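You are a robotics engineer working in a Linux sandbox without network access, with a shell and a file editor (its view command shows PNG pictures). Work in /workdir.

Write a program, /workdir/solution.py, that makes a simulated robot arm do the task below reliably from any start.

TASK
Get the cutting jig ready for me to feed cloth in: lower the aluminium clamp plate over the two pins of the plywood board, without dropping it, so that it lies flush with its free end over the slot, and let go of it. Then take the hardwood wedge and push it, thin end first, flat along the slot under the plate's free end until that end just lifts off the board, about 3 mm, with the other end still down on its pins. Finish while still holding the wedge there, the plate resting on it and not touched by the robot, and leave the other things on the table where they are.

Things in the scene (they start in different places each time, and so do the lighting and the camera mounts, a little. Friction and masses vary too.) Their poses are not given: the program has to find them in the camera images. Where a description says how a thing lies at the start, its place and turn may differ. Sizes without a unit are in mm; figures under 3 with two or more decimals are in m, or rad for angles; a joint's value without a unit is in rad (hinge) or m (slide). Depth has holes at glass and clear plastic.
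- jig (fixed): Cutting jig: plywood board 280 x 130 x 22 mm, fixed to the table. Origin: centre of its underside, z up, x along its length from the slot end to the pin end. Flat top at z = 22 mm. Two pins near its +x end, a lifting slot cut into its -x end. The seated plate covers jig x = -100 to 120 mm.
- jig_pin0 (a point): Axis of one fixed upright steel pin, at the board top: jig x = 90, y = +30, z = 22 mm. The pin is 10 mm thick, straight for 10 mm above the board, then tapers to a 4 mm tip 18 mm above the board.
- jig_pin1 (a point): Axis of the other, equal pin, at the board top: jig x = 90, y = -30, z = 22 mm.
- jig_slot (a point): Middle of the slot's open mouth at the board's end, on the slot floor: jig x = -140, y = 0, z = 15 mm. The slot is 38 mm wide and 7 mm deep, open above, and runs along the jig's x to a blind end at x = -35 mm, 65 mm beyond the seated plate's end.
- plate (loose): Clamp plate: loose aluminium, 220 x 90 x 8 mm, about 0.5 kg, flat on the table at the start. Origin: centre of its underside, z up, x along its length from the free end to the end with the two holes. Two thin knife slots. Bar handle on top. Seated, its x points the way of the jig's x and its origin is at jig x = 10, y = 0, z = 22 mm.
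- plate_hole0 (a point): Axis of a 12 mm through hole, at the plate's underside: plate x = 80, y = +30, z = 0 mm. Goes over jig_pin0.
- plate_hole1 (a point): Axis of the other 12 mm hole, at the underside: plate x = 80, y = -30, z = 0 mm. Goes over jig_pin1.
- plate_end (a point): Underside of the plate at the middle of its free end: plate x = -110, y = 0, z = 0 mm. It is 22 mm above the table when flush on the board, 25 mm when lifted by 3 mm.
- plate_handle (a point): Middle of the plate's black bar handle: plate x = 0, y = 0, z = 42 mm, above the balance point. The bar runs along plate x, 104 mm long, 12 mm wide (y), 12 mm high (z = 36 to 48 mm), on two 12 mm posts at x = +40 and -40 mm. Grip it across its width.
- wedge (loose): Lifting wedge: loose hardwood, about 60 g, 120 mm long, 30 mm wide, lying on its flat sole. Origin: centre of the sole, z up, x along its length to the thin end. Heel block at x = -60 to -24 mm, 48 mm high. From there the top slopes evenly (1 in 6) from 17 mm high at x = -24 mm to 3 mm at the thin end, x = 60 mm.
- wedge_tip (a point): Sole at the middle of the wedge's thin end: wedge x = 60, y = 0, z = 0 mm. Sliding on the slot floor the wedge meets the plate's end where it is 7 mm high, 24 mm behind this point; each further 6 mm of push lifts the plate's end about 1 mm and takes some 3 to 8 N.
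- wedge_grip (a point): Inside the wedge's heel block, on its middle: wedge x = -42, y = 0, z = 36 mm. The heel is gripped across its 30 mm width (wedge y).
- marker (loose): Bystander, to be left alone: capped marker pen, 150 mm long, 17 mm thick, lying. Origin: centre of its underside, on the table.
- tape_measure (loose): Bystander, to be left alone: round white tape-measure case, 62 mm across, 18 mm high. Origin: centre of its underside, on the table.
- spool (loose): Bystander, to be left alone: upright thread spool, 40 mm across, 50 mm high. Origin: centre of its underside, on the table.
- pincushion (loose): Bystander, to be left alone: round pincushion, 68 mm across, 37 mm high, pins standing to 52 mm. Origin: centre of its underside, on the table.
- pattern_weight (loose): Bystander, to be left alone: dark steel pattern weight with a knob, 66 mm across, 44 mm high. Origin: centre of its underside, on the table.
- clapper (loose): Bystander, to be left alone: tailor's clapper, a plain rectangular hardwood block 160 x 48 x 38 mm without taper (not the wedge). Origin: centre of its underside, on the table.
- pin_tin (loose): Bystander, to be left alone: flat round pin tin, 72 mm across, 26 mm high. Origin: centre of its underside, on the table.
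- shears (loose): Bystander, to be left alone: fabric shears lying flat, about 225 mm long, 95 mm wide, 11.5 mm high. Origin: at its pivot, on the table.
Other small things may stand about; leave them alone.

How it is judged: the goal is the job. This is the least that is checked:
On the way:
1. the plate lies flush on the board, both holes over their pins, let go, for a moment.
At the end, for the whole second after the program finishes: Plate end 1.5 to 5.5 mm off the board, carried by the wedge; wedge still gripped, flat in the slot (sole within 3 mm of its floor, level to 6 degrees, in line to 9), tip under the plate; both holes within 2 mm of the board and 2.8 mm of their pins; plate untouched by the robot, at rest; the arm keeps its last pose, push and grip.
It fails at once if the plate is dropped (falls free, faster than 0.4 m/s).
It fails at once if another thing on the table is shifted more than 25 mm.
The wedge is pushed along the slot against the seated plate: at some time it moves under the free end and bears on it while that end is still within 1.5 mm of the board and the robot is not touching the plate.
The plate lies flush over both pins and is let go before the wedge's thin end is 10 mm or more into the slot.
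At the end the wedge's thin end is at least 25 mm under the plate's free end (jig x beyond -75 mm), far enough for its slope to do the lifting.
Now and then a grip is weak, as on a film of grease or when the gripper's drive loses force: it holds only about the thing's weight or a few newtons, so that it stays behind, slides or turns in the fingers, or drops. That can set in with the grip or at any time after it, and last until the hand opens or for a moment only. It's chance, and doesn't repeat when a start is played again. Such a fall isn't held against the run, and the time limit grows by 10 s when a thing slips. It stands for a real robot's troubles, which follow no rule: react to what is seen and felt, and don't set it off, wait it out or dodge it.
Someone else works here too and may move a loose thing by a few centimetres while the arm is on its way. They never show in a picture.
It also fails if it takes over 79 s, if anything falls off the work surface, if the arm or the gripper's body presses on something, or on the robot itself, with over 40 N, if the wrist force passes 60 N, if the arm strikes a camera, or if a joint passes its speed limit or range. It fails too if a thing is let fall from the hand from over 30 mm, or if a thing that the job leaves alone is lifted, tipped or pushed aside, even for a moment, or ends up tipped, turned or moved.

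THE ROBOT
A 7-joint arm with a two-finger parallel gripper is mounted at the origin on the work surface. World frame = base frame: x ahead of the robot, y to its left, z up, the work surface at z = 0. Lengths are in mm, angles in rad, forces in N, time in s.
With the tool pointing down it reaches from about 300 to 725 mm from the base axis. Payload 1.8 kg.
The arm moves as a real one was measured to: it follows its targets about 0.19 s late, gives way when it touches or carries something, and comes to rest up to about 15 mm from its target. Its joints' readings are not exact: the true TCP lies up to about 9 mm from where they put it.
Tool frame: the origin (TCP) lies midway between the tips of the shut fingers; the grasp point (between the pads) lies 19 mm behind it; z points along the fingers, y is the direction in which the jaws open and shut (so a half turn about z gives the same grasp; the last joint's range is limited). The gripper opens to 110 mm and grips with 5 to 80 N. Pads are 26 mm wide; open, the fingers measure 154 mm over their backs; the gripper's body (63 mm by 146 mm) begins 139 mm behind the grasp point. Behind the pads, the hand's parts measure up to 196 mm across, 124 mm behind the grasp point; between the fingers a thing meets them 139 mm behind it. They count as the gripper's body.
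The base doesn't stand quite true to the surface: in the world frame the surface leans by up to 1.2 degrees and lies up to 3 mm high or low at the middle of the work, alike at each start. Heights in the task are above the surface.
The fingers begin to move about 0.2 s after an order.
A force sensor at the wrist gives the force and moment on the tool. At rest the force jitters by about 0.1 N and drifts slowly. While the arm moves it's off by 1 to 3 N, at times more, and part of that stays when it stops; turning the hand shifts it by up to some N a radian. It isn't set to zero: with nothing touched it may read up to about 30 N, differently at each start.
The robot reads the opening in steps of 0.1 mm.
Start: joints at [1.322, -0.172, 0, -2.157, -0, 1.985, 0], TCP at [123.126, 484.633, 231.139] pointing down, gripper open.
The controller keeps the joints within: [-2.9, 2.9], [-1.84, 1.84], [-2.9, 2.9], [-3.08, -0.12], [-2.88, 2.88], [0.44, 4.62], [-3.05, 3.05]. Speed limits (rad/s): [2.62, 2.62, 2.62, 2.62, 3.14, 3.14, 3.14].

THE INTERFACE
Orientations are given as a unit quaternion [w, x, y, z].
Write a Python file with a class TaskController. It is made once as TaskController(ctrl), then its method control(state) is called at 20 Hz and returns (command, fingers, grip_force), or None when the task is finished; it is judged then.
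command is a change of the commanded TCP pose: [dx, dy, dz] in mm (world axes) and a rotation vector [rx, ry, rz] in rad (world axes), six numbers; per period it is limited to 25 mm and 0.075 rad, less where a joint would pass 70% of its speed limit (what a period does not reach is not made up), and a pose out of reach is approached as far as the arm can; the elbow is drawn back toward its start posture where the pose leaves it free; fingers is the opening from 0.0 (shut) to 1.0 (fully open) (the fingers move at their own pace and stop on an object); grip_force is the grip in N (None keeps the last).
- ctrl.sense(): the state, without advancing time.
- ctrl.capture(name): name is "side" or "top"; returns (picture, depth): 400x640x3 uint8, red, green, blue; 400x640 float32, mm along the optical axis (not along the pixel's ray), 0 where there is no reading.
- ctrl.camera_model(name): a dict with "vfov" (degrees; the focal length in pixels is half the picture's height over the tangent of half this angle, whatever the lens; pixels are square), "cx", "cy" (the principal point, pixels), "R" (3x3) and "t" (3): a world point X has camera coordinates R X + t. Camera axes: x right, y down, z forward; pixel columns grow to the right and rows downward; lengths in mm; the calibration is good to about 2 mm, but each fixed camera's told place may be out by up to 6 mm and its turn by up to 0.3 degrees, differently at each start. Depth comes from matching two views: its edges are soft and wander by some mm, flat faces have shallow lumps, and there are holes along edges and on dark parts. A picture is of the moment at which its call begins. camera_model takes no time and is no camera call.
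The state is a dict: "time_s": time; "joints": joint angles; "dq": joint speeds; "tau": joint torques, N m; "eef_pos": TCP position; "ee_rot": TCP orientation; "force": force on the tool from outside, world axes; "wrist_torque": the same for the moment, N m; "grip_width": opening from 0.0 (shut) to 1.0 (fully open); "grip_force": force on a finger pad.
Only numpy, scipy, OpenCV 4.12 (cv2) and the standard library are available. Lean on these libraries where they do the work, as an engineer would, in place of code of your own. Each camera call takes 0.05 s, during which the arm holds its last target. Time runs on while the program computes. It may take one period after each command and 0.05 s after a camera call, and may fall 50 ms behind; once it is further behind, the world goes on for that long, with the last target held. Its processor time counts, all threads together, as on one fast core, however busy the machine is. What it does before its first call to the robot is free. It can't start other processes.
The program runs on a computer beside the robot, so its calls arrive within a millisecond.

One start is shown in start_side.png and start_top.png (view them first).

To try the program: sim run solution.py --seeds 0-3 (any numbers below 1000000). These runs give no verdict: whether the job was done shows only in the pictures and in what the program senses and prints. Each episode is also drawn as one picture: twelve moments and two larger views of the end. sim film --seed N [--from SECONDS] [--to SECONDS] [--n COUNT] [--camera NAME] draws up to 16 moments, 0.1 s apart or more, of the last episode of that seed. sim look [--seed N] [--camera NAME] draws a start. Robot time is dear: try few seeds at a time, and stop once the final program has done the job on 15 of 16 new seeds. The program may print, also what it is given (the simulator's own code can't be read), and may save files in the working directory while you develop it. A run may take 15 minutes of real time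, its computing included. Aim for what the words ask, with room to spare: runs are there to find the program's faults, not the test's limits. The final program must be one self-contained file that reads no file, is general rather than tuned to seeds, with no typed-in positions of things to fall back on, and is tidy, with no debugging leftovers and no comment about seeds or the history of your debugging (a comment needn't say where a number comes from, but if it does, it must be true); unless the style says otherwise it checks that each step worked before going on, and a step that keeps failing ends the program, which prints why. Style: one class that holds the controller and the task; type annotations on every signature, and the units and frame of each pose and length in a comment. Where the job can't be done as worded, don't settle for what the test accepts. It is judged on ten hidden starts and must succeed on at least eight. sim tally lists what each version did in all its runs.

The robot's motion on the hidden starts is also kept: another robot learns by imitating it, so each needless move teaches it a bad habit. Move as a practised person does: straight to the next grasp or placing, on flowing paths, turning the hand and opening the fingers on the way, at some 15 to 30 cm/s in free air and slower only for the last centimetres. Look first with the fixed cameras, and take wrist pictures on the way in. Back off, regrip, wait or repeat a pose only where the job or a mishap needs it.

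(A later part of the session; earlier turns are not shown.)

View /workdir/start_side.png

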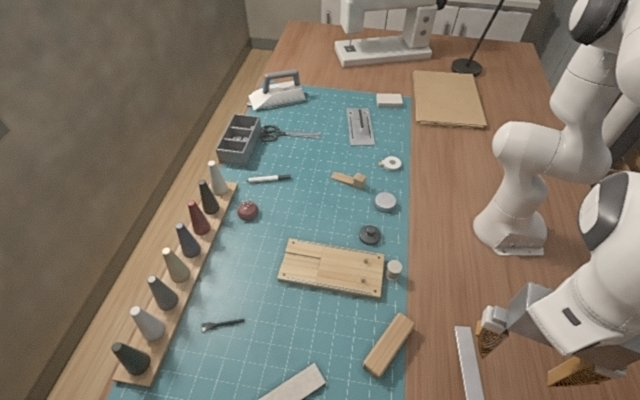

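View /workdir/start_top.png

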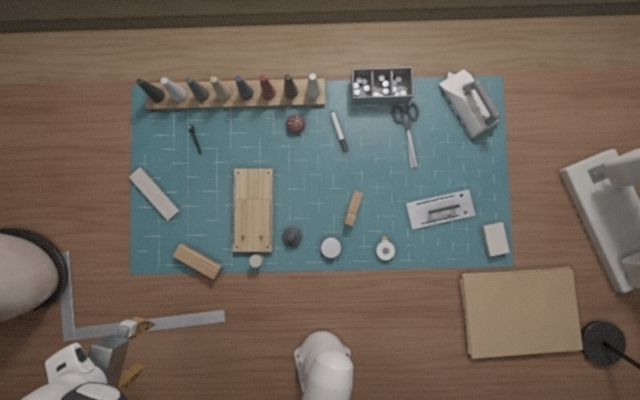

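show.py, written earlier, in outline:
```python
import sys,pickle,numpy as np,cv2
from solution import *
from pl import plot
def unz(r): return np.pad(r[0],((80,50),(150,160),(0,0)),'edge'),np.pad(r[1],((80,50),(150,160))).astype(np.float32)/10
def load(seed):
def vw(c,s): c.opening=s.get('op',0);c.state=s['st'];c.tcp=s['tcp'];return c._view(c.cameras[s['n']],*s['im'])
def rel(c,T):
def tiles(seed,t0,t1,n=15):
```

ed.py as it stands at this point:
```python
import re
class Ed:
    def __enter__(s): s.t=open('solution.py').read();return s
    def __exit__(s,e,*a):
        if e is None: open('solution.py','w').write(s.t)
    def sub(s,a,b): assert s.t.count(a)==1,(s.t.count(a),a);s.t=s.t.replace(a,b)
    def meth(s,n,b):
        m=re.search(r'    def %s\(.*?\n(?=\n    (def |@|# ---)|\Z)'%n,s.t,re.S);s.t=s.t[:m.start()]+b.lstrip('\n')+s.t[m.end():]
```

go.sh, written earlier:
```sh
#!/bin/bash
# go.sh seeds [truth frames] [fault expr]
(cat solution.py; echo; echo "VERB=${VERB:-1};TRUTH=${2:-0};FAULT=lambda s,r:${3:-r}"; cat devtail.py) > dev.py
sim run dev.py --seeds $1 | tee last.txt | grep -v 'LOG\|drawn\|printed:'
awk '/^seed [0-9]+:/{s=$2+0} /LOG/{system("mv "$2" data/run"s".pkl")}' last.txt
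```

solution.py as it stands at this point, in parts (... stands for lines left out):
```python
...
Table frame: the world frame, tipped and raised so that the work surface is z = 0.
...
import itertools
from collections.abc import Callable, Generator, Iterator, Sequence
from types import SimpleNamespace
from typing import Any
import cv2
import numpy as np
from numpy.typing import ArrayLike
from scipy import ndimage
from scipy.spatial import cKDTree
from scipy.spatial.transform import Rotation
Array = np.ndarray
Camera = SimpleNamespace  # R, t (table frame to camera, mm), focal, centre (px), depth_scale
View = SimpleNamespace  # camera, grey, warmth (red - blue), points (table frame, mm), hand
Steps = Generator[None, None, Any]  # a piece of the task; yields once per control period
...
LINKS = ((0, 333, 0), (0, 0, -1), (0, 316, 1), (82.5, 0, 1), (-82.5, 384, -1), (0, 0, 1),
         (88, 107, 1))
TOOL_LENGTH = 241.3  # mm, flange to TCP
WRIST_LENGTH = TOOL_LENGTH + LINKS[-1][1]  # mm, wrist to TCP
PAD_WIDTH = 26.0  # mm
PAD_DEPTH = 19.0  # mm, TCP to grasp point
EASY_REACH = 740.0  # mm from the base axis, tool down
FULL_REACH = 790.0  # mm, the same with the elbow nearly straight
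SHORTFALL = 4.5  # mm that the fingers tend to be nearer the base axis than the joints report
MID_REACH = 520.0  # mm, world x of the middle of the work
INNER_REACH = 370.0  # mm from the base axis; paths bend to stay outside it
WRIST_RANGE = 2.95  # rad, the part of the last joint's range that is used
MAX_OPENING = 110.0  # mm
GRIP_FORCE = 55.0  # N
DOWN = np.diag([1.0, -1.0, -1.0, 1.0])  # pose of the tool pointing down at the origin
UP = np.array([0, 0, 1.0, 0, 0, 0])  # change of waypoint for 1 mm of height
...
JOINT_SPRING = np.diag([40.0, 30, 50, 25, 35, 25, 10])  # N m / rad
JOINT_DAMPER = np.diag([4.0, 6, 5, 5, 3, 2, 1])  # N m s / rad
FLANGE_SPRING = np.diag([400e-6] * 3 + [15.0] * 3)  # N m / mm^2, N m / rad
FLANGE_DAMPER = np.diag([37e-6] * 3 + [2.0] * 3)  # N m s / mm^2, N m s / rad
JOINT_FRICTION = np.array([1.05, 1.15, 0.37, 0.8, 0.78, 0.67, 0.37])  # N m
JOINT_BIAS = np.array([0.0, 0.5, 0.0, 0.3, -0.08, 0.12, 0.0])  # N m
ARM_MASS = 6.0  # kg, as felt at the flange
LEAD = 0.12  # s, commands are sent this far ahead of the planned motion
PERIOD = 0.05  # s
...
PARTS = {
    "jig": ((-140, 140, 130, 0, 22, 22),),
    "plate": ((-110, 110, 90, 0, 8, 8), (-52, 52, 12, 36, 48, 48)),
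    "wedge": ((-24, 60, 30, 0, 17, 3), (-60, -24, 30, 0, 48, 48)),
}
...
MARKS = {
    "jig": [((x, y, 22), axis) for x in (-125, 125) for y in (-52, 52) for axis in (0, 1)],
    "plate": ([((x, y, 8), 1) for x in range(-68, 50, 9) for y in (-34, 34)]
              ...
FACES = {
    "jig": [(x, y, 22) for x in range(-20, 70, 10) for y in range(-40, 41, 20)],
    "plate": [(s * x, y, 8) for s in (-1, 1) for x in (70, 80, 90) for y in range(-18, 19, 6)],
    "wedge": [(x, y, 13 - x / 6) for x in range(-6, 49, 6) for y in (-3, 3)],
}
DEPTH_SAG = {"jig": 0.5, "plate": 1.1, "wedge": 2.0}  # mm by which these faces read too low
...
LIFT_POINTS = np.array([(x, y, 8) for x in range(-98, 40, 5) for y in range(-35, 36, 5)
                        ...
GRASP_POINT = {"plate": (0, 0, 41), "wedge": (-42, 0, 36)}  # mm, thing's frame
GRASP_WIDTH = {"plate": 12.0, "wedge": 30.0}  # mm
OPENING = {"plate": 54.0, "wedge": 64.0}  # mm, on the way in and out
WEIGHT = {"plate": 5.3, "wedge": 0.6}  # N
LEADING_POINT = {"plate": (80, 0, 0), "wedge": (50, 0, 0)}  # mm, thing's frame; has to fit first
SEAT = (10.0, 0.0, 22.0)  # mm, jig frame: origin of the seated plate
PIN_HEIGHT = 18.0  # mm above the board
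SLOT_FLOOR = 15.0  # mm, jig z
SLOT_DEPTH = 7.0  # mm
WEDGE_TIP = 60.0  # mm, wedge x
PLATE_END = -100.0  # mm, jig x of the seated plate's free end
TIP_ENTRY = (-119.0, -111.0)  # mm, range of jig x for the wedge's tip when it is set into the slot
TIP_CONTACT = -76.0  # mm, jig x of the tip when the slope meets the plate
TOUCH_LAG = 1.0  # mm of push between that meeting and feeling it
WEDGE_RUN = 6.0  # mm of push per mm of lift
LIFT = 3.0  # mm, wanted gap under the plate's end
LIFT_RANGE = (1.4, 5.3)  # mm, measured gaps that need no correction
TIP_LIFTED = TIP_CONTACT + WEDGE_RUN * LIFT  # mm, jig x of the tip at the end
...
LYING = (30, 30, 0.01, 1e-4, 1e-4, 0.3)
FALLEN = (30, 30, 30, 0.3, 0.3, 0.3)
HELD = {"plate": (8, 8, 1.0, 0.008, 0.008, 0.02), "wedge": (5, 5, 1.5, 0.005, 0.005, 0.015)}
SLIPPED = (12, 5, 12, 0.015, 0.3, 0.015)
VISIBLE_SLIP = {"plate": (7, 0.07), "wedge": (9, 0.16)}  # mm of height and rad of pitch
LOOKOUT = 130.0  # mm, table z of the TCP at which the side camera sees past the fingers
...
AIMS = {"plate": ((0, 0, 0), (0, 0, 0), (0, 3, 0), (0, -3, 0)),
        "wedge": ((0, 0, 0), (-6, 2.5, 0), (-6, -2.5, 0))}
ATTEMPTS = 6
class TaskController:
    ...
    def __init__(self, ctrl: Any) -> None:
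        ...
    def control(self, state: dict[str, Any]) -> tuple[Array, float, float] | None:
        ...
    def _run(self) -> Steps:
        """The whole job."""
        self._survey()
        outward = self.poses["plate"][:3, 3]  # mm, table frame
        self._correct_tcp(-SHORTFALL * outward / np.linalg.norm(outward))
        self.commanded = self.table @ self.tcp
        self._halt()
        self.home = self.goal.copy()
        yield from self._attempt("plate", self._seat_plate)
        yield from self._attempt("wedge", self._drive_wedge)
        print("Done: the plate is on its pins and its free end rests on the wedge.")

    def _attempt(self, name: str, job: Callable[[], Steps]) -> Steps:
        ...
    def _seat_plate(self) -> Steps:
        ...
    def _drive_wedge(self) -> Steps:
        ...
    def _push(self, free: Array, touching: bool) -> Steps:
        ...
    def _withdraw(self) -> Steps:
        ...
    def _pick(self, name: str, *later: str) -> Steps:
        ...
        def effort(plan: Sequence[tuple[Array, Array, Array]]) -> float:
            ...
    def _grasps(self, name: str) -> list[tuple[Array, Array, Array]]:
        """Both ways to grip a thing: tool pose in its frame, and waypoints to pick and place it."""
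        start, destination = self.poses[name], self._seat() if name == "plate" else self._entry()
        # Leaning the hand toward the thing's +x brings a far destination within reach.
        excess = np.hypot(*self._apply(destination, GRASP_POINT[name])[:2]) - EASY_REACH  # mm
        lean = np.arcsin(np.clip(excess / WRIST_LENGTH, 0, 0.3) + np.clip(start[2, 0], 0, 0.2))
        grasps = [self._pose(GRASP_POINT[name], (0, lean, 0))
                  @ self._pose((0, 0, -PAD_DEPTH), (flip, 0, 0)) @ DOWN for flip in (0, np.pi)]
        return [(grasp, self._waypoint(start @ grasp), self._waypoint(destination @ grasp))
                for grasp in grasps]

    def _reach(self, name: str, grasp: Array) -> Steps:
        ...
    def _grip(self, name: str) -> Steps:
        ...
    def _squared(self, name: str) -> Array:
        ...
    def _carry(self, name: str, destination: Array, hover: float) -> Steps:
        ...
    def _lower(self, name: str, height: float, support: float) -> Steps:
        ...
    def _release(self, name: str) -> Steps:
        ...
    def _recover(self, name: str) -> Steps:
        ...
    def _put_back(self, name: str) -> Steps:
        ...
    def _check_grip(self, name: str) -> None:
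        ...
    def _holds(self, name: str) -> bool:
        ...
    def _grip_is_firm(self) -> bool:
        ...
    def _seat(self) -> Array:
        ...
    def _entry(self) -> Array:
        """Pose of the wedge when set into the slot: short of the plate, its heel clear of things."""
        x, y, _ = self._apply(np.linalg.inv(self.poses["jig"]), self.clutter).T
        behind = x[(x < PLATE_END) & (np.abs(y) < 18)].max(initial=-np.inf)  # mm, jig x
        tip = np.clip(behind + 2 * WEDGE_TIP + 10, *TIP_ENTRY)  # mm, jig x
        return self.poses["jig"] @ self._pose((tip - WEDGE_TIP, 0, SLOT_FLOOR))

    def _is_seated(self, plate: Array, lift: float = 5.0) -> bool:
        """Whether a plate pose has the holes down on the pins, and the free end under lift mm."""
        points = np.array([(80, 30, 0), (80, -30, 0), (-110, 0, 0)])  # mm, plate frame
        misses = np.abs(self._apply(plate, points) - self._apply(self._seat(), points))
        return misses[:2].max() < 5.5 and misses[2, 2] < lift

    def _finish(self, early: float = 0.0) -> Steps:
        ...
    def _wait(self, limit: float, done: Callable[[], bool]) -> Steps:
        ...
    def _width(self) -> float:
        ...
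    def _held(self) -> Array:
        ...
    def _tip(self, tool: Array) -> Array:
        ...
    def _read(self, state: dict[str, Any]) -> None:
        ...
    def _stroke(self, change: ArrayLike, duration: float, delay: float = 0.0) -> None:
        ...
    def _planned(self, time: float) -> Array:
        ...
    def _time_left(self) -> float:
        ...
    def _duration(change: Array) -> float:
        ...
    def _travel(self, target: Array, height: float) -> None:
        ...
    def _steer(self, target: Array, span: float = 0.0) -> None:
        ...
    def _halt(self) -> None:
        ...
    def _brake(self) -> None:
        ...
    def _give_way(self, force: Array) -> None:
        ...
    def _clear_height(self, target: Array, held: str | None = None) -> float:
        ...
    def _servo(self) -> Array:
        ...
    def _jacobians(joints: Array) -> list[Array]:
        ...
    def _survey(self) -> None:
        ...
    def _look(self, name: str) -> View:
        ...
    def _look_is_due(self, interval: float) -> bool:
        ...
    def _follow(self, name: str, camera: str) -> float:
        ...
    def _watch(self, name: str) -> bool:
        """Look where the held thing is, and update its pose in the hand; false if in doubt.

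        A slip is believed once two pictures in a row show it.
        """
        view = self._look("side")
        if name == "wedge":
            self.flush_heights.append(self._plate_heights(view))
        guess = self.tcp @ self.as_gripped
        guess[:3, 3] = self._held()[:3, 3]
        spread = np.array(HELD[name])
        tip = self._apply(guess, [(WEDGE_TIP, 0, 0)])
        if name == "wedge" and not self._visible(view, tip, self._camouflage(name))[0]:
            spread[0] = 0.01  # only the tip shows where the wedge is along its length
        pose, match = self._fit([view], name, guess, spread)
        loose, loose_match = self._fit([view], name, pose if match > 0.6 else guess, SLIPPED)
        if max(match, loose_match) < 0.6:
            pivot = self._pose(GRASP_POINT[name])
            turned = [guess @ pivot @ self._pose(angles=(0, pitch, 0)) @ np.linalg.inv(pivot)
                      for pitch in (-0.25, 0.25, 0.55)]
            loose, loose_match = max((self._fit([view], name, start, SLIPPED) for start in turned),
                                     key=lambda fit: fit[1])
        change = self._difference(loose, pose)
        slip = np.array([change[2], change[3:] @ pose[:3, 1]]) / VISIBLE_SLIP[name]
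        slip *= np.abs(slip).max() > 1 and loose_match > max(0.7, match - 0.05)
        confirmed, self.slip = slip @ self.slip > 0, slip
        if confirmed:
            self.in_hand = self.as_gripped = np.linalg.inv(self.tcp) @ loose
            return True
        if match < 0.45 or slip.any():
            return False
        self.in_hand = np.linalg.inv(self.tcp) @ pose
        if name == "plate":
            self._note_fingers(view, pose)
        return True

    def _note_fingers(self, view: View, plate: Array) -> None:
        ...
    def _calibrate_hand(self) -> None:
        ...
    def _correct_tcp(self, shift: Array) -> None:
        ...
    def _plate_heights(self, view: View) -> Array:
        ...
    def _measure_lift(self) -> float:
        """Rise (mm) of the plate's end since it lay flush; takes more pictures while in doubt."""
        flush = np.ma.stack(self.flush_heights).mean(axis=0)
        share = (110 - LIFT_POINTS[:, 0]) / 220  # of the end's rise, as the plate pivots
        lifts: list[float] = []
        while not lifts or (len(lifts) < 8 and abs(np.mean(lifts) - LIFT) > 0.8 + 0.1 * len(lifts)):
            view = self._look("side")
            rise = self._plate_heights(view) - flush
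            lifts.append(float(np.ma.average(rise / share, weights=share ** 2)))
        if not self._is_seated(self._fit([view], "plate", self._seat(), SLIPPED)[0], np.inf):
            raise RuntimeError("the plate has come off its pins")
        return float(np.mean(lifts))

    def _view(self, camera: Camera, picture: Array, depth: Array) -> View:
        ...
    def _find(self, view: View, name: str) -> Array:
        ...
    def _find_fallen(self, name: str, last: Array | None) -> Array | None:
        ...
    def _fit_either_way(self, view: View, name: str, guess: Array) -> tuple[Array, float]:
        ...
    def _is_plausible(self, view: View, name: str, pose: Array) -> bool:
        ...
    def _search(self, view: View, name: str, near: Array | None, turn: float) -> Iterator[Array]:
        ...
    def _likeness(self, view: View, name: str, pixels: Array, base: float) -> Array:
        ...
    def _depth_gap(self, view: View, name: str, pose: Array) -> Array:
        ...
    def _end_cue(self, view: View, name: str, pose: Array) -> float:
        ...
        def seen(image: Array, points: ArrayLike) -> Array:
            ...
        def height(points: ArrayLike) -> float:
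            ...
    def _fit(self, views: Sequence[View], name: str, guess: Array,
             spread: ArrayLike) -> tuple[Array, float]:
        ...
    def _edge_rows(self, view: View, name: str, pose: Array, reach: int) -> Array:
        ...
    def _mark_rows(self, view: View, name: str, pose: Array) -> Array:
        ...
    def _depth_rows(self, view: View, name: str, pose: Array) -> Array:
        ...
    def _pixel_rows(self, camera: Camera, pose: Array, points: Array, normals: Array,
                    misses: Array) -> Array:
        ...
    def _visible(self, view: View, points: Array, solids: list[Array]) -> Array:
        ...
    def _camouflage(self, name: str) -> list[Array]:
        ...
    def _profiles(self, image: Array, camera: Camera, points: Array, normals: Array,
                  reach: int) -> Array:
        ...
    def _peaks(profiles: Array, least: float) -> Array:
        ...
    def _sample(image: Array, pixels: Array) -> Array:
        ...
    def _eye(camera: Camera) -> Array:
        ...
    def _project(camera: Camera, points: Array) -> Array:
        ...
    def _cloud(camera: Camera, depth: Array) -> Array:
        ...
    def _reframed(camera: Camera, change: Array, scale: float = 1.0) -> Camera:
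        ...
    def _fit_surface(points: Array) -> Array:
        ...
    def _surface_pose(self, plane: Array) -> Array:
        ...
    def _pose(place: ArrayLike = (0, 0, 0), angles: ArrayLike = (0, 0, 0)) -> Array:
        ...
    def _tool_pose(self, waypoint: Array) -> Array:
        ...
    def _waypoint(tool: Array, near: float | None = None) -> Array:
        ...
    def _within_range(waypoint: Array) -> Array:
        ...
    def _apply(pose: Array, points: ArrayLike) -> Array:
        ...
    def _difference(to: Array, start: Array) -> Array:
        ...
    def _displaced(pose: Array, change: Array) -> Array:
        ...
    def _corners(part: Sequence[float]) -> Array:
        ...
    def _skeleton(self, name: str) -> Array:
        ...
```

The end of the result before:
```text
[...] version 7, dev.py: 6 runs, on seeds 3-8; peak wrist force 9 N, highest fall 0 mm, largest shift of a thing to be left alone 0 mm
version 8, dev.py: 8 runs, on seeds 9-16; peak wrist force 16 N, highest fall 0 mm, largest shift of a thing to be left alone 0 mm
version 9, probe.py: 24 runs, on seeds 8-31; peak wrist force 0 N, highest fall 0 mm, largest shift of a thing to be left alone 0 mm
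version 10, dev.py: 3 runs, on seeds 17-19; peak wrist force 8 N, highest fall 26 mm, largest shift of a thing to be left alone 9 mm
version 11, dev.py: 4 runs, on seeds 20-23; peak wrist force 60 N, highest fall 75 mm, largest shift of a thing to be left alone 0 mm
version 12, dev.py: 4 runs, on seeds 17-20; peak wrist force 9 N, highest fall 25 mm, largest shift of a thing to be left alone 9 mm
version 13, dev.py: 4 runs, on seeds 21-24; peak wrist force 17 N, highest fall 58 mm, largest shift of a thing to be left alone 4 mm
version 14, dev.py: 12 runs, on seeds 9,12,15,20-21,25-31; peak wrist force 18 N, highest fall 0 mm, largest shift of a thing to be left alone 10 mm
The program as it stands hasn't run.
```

```bash
cd /workdir && sed -n 772,850p solution.py; python3 - <<'E'
from show import *
d,c=load(15);print(d['ev'])
v=vw(c,d['shots'][0]);P=c._apply(np.linalg.inv(c.poses['jig']),v.points)
m=(P[...,0]<-140)&(P[...,0]>-330)&(abs(P[...,1])<80)&(P[...,2]>6)&(P[...,2]<100)
Q=P[m]
for x in range(-300,-140,8):
    print(x,[int(Q[(abs(Q[:,0]-x)<4)&(abs(Q[:,1]-y)<4),2].max(initial=0)) for y in range(-72,73,8)])
E
sim film --seed 15 --from 17 --to 24 --n 8 --camera side
```

```text

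    def _view(self, camera: Camera, picture: Array, depth: Array) -> View:
        """Prepare a picture for measuring."""
        colour = picture.astype(np.float32)
        nearest = cv2.erode(np.where(depth > 0, depth, depth.max()), np.ones((5, 5)))
        points = self._cloud(camera, np.where(depth > 0, depth, nearest))
        half = self._width() / 2
        fingers = [[(x, side * (half + y), z) for x in (-13, 13)  # mm, tool frame
                    for y, z in ((0, 0), (5, 0), (0, -130), (25, -130))] for side in (-1, 1)]
        return View(camera=camera, points=points, grey=cv2.cvtColor(colour, cv2.COLOR_RGB2GRAY),
                    warmth=colour[..., 0] - colour[..., 2],
                    hand=[self._apply(self.tcp, finger) for finger in fingers])

    def _find(self, view: View, name: str) -> Array:
        """Pose of a thing that lies flat anywhere in reach."""
        for guess in itertools.islice(self._search(view, name, None, np.pi / 2), 10):
            pose, match = self._fit_either_way(view, name, guess)
            if match > 0.5 and self._is_plausible(view, name, pose):
                return pose
        raise RuntimeError(f"the {name} is not to be seen")

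    def _find_fallen(self, name: str, last: Array | None) -> Array | None:
        """Pose of a thing that may lie tilted on something: about the pose last, or anywhere."""
        if last is None:
            views = [self._look("top"), self._look("side")]
            guesses = (self._fit_either_way(views[0], name, guess)[0]
                       for guess in self._search(views[0], name, None, np.pi / 2))
        else:
            views = [self._look("side"), self._look("top")]
            near = self._pose((*last[:2, 3], 0), (np.arctan2(last[1, 0], last[0, 0]), 0, 0))
            guesses = self._search(views[0], name, near, np.pi if name == "wedge" else 1.2)
        for flat in itertools.islice(guesses, 5):
            # What lies on something else is nearer the camera, along the same line of sight.
            pose = self._pose(self._depth_gap(views[0], name, flat)) @ flat
            for _ in range(3):
                pose, match = self._fit(views, name, pose, FALLEN)
            level, level_match = self._fit(views, name, flat, LYING)
            raised = (self._apply(pose, FACES[name]) - self._apply(level, FACES[name]))[:, 2]  # mm
            if np.abs(raised).max() < 6 and level_match > match - 0.1:
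                pose, match = level, level_match
            if match > 0.65 and self._is_plausible(views[0], name, pose):
                return pose
        return None

    def _fit_either_way(self, view: View, name: str, guess: Array) -> tuple[Array, float]:
        """Pose and match of a lying thing, from a guess that may be a half turn out."""
        fits = [self._fit([view], name, guess @ self._pose(angles=(flip, 0, 0)), LYING)
                for flip in (0, np.pi)]
        return max(fits, key=lambda fit: self._end_cue(view, name, fit[0]))

    def _is_plausible(self, view: View, name: str, pose: Array) -> bool:
        """Whether depth shows a thing's top face and its highest part where a pose puts them."""
        x0, x1, *_, top = PARTS[name][-1]
        ridge = self._apply(pose, np.linspace((x0, 0, top), (x1, 0, top), 14))  # mm, table frame
        heights = self._sample(view.points, self._project(view.camera, ridge))[:, 2]
        return ((heights - ridge[:, 2]).max() > -20 and abs(self._depth_gap(view, name, pose)[2]) < 9
                and self._apply(pose, self._skeleton(name))[:, 2].min() > -9)

    def _search(self, view: View, name: str, near: Array | None, turn: float) -> Iterator[Array]:
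        """Rough poses, best first: patches of the thing's shape and colour.

        They lie about the pose near, turned at most turn rad from it, or else anywhere in reach.
        """
        cell = 4.0  # mm
        radius = np.linalg.norm(self._skeleton(name), axis=1).max() + 40  # mm
        if near is None:
            x, y = np.mgrid[-radius:EASY_REACH + radius:cell, -EASY_REACH:EASY_REACH:cell]
            near, sight = np.eye(4), UP[:3]
            allowed = (x > 0) & (np.hypot(x, y) < EASY_REACH + 30)
        else:
            span = radius + 90  # mm
            x, y = np.mgrid[-span:span:cell, -span:span:cell] + near[:2, 3, None, None]
            sight = self._eye(view.camera) - near[:3, 3]
            allowed = np.hypot(x - near[0, 3], y - near[1, 3]) < 130
        level = PARTS[name][0][4]  # mm, thing's z: the plane onto which the picture is laid out
        pixels = self._project(view.camera, np.dstack([x, y, np.full_like(x, near[2, 3] + level)]))
        alike = self._likeness(view, name, pixels, near[2, 3])
        size, scores = int(radius / cell), []
        poses = [self._pose(angles=(yaw, 0, 0)) @ near for yaw in np.arange(-turn, turn, 0.1)]
[('picked plate', 6.525), ('hover plate', 9.925), ('down plate', 11.075), ('release plate', 11.075), ('picked wedge', 14.575), ('hover wedge', 19.975), ('down wedge', 20.325), ('hover wedge', 22.325), ('down wedge', 22.625), ('hover wedge', 24.625), ('down wedge', 24.925), ('down wedge', 29.725), ('release wedge', 29.725), ('picked wedge', 32.775), ('hover wedge', 38.125), ('down wedge', 38.425), ('hover wedge', 40.425), ('down wedge', 40.825), ('hover wedge', 42.825), ('down wedge', 43.125), ('down wedge', 47.925), ('release wedge', 47.925), ('picked wedge', 50.9833), ('hover wedge', 56.3333), ('down wedge', 56.6333), ('hover wedge', 57.2833), ('down wedge', 57.9333), ('hover wedge', 58.4833), ('down wedge', 59.0333), ('down wedge', 63.9333), ('release wedge', 63.9333), ('picked wedge', 66.9833), ('hover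 wedge', 70.6833), ('down wedge', 71.4333), ('pushed', 73.4333)]
-300 [19, 20, 25, 27, 20, 19, 21, 19, 18, 15, 16, 14, 10, 10, 0, 0, 0, 0, 0]
-292 [15, 19, 21, 18, 22, 14, 16, 18, 13, 10, 0, 0, 0, 0, 0, 0, 0, 0, 0]
-284 [18, 19, 14, 14, 0, 0, 0, 0, 0, 0, 0, 0, 0, 0, 0, 0, 0, 0, 0]
-276 [9, 14, 8, 0, 0, 0, 0, 0, 0, 0, 0, 7, 0, 6, 0, 0, 0, 0, 0]
-268 [0, 0, 0, 0, 0, 0, 6, 0, 0, 0, 0, 0, 0, 0, 0, 0, 0, 0, 0]
-260 [0, 0, 0, 0, 0, 0, 0, 0, 0, 0, 0, 0, 0, 8, 6, 0, 0, 0, 0]
-252 [0, 0, 0, 0, 0, 0, 0, 0, 0, 0, 0, 0, 0, 0, 0, 0, 0, 0, 0]
-244 [0, 0, 0, 0, 0, 8, 9, 6, 0, 0, 0, 0, 0, 0, 0, 0, 0, 0, 0]
-236 [0, 0, 0, 0, 0, 8, 14, 9, 8, 0, 0, 0, 0, 0, 0, 0, 0, 0, 0]
-228 [0, 0, 0, 8, 11, 17, 15, 15, 15, 12, 0, 0, 0, 0, 0, 0, 0, 0, 0]
-220 [0, 0, 0, 12, 19, 24, 25, 24, 19, 15, 8, 0, 0, 0, 0, 0, 0, 0, 0]
-212 [0, 0, 0, 20, 29, 36, 31, 36, 27, 20, 12, 0, 0, 0, 0, 0, 0, 0, 0]
-204 [0, 0, 8, 19, 30, 41, 41, 40, 35, 27, 10, 0, 0, 0, 0, 0, 0, 0, 6]
-196 [0, 0, 9, 17, 27, 38, 42, 41, 40, 15, 10, 0, 0, 0, 0, 0, 0, 0, 0]
-188 [0, 0, 8, 21, 20, 31, 35, 23, 21, 14, 7, 0, 0, 0, 0, 0, 0, 0, 0]
-180 [0, 0, 9, 12, 16, 21, 22, 18, 16, 6, 0, 0, 0, 0, 0, 0, 0, 0, 0]
-172 [0, 0, 0, 9, 15, 18, 22, 18, 10, 6, 0, 6, 0, 0, 0, 0, 0, 0, 0]
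-164 [0, 0, 0, 0, 8, 9, 10, 0, 6, 0, 0, 0, 0, 0, 0, 0, 0, 0, 0]
-156 [0, 6, 0, 0, 0, 0, 0, 6, 0, 0, 0, 0, 0, 0, 0, 0, 0, 0, 0]
-148 [0, 0, 8, 6, 8, 0, 0, 7, 0, 0, 6, 0, 0, 7, 9, 8, 7, 0, 0]
picture: /workdir/pics/part_2_15.png
```

View /workdir/pics/part_2_15.png

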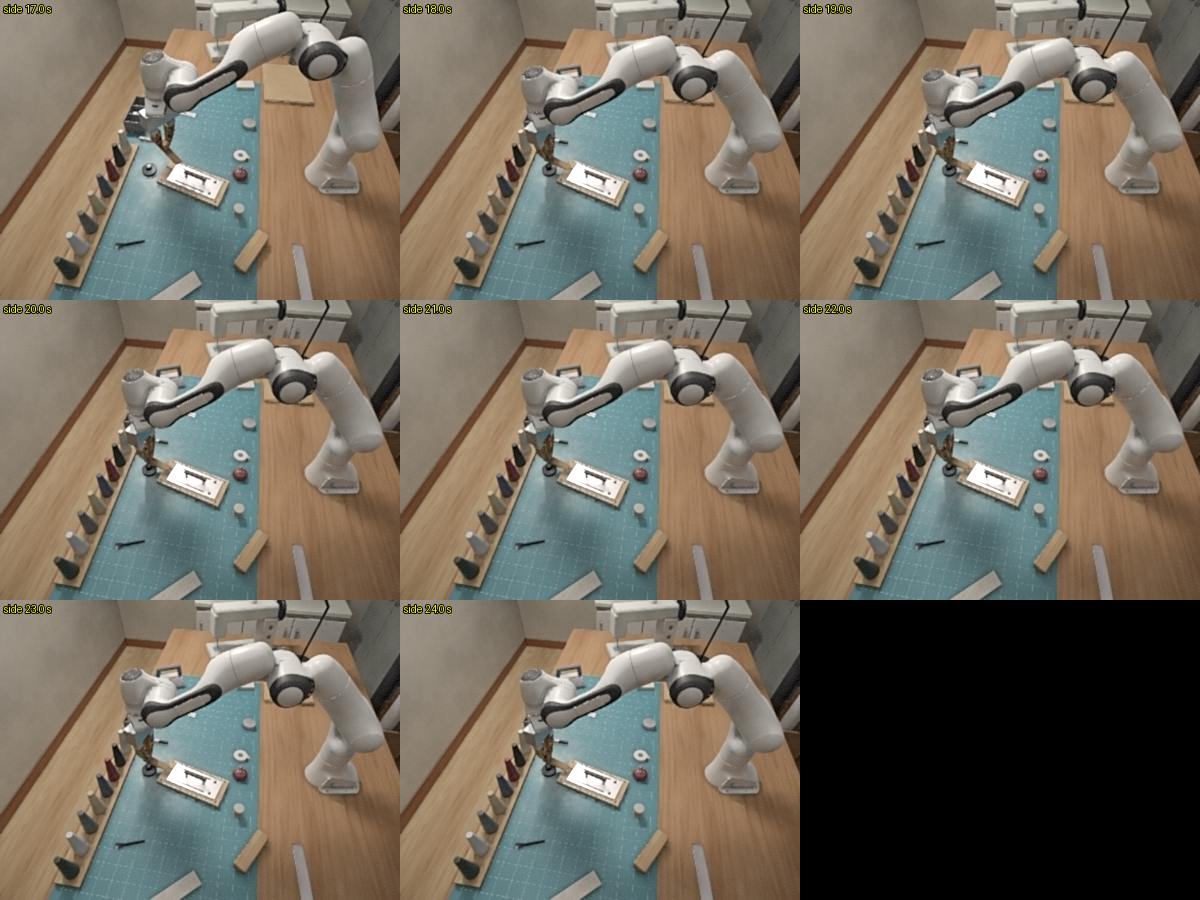

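```bash
cd /workdir && cat off.py | head -30; sim film --seed 21 --from 12 --to 36 --n 12 --camera side
```

```text
from show import *
import time
class C:
    def __init__(s,d): s.d=d
    def capture(s,n): return s.d[n][0]
    def camera_model(s,n): return s.d[n+'_m']
    def sense(s): return s.d['st']
o=[]
for i in range(32):
    d=pickle.load(open(f'data/s{i}.pkl','rb'));c=TaskController(C(d));F=[];f=c._fit
    c._fit=lambda *a:(F.append(f(*a)),F[-1])[1];t=time.process_time();c.control(d['st']);t=time.process_time()-t;n=len(F)
    if len(c.poses)<3: continue
    V=[c._look(v) for v in('top','side')];R=[(f([v],k,c.poses[k],LYING),c.poses[k]) for k in PARTS for v in V]
    print(i,'%.2f'%t,n,'match',np.array([r[1] for r,_ in R]),'off',np.array([np.linalg.norm((r[0]-p)[:3,3]) for r,p in R]),'gap',np.array([c._depth_gap(V[0],k,c.poses[k])[2] for k in PARTS]),[c._follow(k,v) for k in('plate','wedge') for v in('top','side')],'cue',np.array([c._end_cue(V[0],k,p)-c._end_cue(V[0],k,p@c._pose(angles=(np.pi,0,0))) for k,p in c.poses.items()]))
    im=cv2.resize(d['top'][0][0][100:290,170:520],None,fx=1.4,fy=1.4)
    for k,p in c.poses.items(): u=np.int32((c._project(c.cameras['top'],c._apply(p,[(0,0,10),(PARTS[k][0][1],0,10)]))-(170,100))*1.4);cv2.arrowedLine(im,u[0],u[1],(255,0,0),2)
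    o.append(im)
cv2.imwrite('pics/z.png',np.vstack([np.hstack(o[i:i+4]) for i in range(0,len(o)//4*4,4)])[...,::-1])
picture: /workdir/pics/part_3_21.png
```

View /workdir/pics/part_3_21.png

```bash
cd /workdir && cat > cor.py <<'E'
from show import *
class C:
    def __init__(s,d): s.d=d
    def capture(s,n): return s.d[n][0]
    def camera_model(s,n): return s.d[n+'_m']
    def sense(s): return s.d['st']
def start(i):
    d=pickle.load(open(f'data/s{i}.pkl','rb'));c=TaskController(C(d));c.control(d['st']);return d,c
if __name__=='__main__':
  o=[]
  for i in range(32):
    d,c=start(i);y,x=np.mgrid[100:-100:-1,-320:-100];P=c._apply(c.poses['jig'],np.dstack([x,y,0*x+20]))
    im=c._sample(d['top'][0][0],c._project(c.cameras['top'],P)).copy();cv2.rectangle(im,(320-235,85),(320-115,115),(255,0,0));cv2.putText(im,str(i),(3,15),0,.5,(255,255,0));o.append(im)
    Q=c._apply(np.linalg.inv(c.poses['jig']),c.clutter);m=(Q[:,0]>-245)&(Q[:,0]<-140)
    print(i,[int(Q[m&(abs(Q[:,1])<w),2].max(initial=0)) for w in(15,25,35,45,60)])
  cv2.imwrite('pics/z.png',np.vstack([np.hstack(o[i:i+8]) for i in range(0,32,8)])[...,::-1])
E
python3 cor.py
```

View /workdir/pics/z.png

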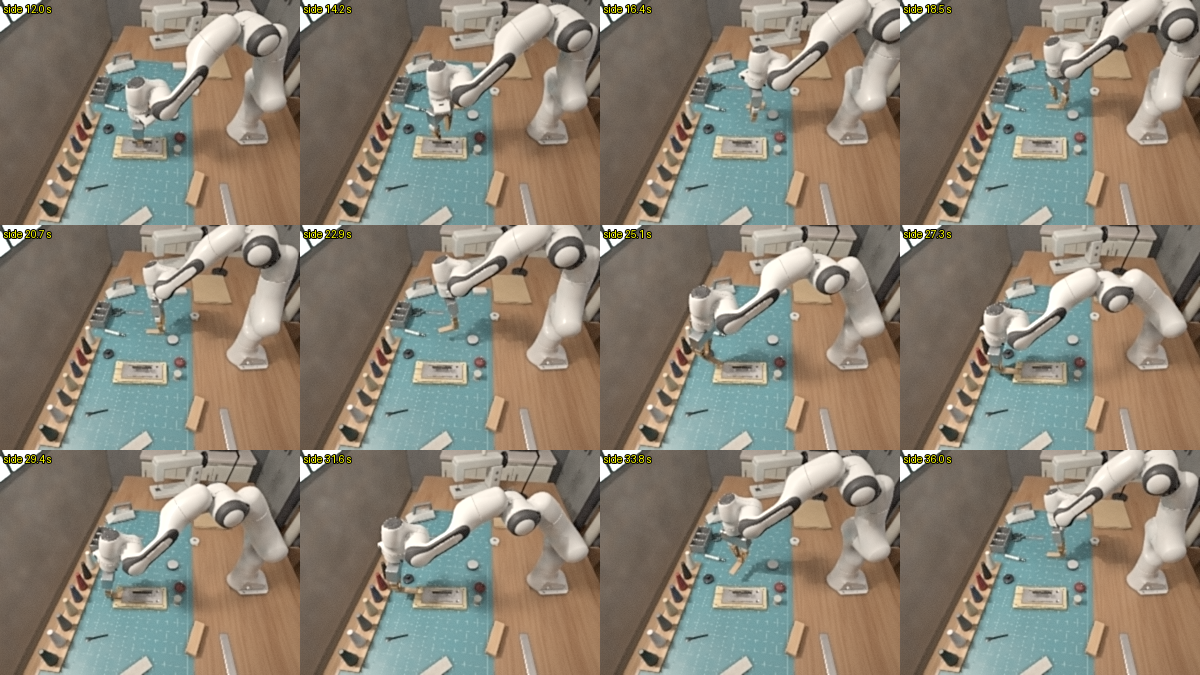

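```text
0 [0, 0, 0, 0, 0]
1 [0, 0, 0, 0, 0]
2 [0, 0, 0, 0, 0]
3 [31, 32, 32, 32, 32]
4 [0, 0, 0, 0, 0]
5 [0, 0, 0, 0, 0]
6 [0, 0, 0, 0, 0]
7 [0, 0, 0, 0, 0]
8 [0, 0, 0, 0, 0]
9 [0, 0, 22, 37, 42]
10 [0, 0, 0, 16, 28]
11 [0, 0, 0, 0, 0]
12 [0, 0, 0, 0, 0]
13 [0, 0, 0, 0, 0]
14 [0, 0, 0, 0, 0]
15 [37, 41, 41, 41, 41]
16 [0, 0, 0, 0, 0]
17 [0, 0, 0, 0, 0]
18 [0, 0, 0, 0, 0]
19 [0, 0, 0, 0, 0]
20 [0, 0, 0, 0, 0]
21 [0, 0, 0, 0, 0]
22 [0, 0, 0, 0, 0]
23 [0, 0, 0, 0, 32]
24 [0, 0, 0, 0, 0]
25 [0, 0, 0, 0, 0]
26 [0, 0, 0, 0, 0]
27 [0, 0, 0, 0, 0]
28 [0, 0, 0, 0, 0]
29 [0, 0, 0, 0, 0]
30 [15, 15, 15, 15, 15]
31 [0, 0, 0, 0, 0]
```

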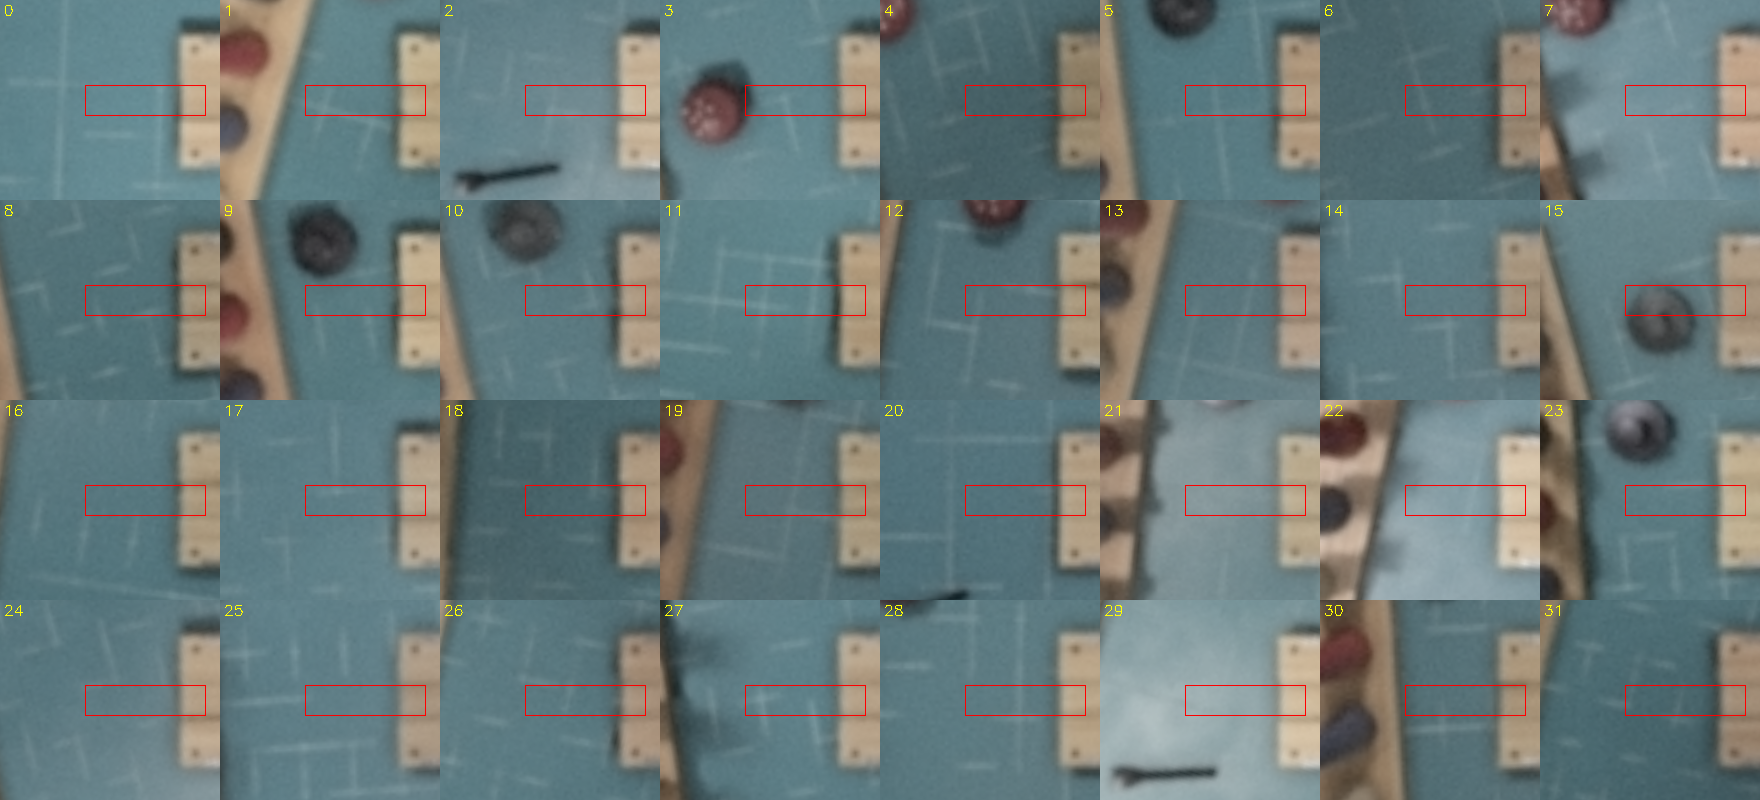

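```bash
cd /workdir && python3 - <<'E'
from ed import Ed
with Ed() as e:
    e.sub('''        yield from self._attempt("wedge", self._drive_wedge)
''','''        if self._lane_height(GRASP_WIDTH["wedge"] / 2) > SLOT_FLOOR + 14:
            raise RuntimeError("a thing that is to be left alone blocks the way into the slot")
        yield from self._attempt("wedge", self._drive_wedge)
        plate = self._fit([self._look("side")], "plate", self._seat(), HELD["plate"])[0]
        if not self._is_seated(plate, np.inf):
            raise RuntimeError("the plate has come off its pins")
''')
    e.sub('''            view = self._look("side")
            rise = self._plate_heights(view) - flush
''','''            rise = self._plate_heights(self._look("side")) - flush
''')
    e.sub('''        if not self._is_seated(self._fit([view], "plate", self._seat(), SLIPPED)[0], np.inf):
            raise RuntimeError("the plate has come off its pins")
        return float''','''        return float''')
    e.sub('''        grasps = [self._pose(GRASP_POINT[name], (0, lean, 0))
                  @ self._pose((0, 0, -PAD_DEPTH), (flip, 0, 0)) @ DOWN for flip in (0, np.pi)]
''','''        depth = PAD_DEPTH  # mm that the fingertips reach past the grasp point
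        if name == "wedge":  # they have to pass over whatever stands beside its way into the slot
            depth = np.clip(SLOT_FLOOR + GRASP_POINT[name][2] - self._lane_height(28) - 7, 4, depth)
        grasps = [self._pose(GRASP_POINT[name], (0, lean, 0))
                  @ self._pose((0, 0, -depth), (flip, 0, 0)) @ DOWN for flip in (0, np.pi)]
''')
    e.sub('''    def _is_seated(''','''    def _lane_height(self, half_width: float) -> float:
        """Table z (mm) of the highest thing within half_width mm of the wedge's axis at its entry."""
        x, y, _ = self._apply(np.linalg.inv(self._entry()), self.clutter).T  # mm, wedge frame
        return self.clutter[(np.abs(x) < WEDGE_TIP - 8) & (np.abs(y) < half_width), 2].max(initial=0.0)

    def _is_seated(''')
E
python3 - <<'E'
from cor import *
print([(i,int(c._lane_height(15)),int(c._lane_height(28))) for i in range(32) for d,c in [start(i)] if c._lane_height(28)])
E
VERB=2 ./go.sh 21; python3 chk.py 21; python3 show.py 21 0 40
```

View /workdir/pics/p.png

```text
[(9, 0, 15), (15, 37, 41)]
seed 21: ran (31.82 s, 0.57 s of it while the program computed)
  peaks (forces smoothed over 0.04 s; joint_speed as a share of its limit): {'wrist_N': 7.56, 'joint_speed': 0.48}
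      5.63 picked plate [163.4 490.3   0.  145.2  -0.    0. ] kin [163.4 490.3   0.  145.2  -0.    0. ] w 9.3
      11.03 hover plate [10.7 -1.2 47.   0.1 -0.2 -0.1] kin [ 2.5  2.6 48.4 -0.3 -0.   0.1] w 9.3
      12.28 down plate [ 9.2 -0.7 19.9  0.1  0.1  0. ] kin [ 1.   3.1 21.3 -0.3  0.4  0.1] w 9.3
      12.28 release plate [ 8.9  0.7 20.2 -0.8  0.3 -0. ] kin [ 2.   0.9 21.3 -0.3  0.4  0.1] w 9.3
      21.68 picked wedge [ 75.7 311.8   0.  172.1  -0.   -0.1] kin [ 75.7 311.8   0.  172.1  -0.   -0.1] w 27.8
      26.68 hover wedge [-179.5   -0.6   37.6    0.1    0.1   -0. ] kin [-183.9    1.8   40.8   -0.     0.1   -0. ] w 27.1
      27.53 down wedge [-179.5   -0.3   15.7    0.     0.1   -0. ] kin [-183.9    2.2   18.9   -0.     0.1   -0. ] w 27.1
      29.73 pushed [-115.8    0.1   15.9    0.    -0.    -0. ] kin [-120.8    2.5   19.    -0.1   -0.    -0. ] w 27.1
    The plate's end is 2.4 mm off the board.
    Stopped: the plate has come off its pins
      cal [-1.2  2.1 -0. ]
1 run
21 t 29.7 lift 3.4 holes [89.9 14.6 22.9  0.9] grip 55 bystanders 6 max px [0. 1.] q7 2.97
```

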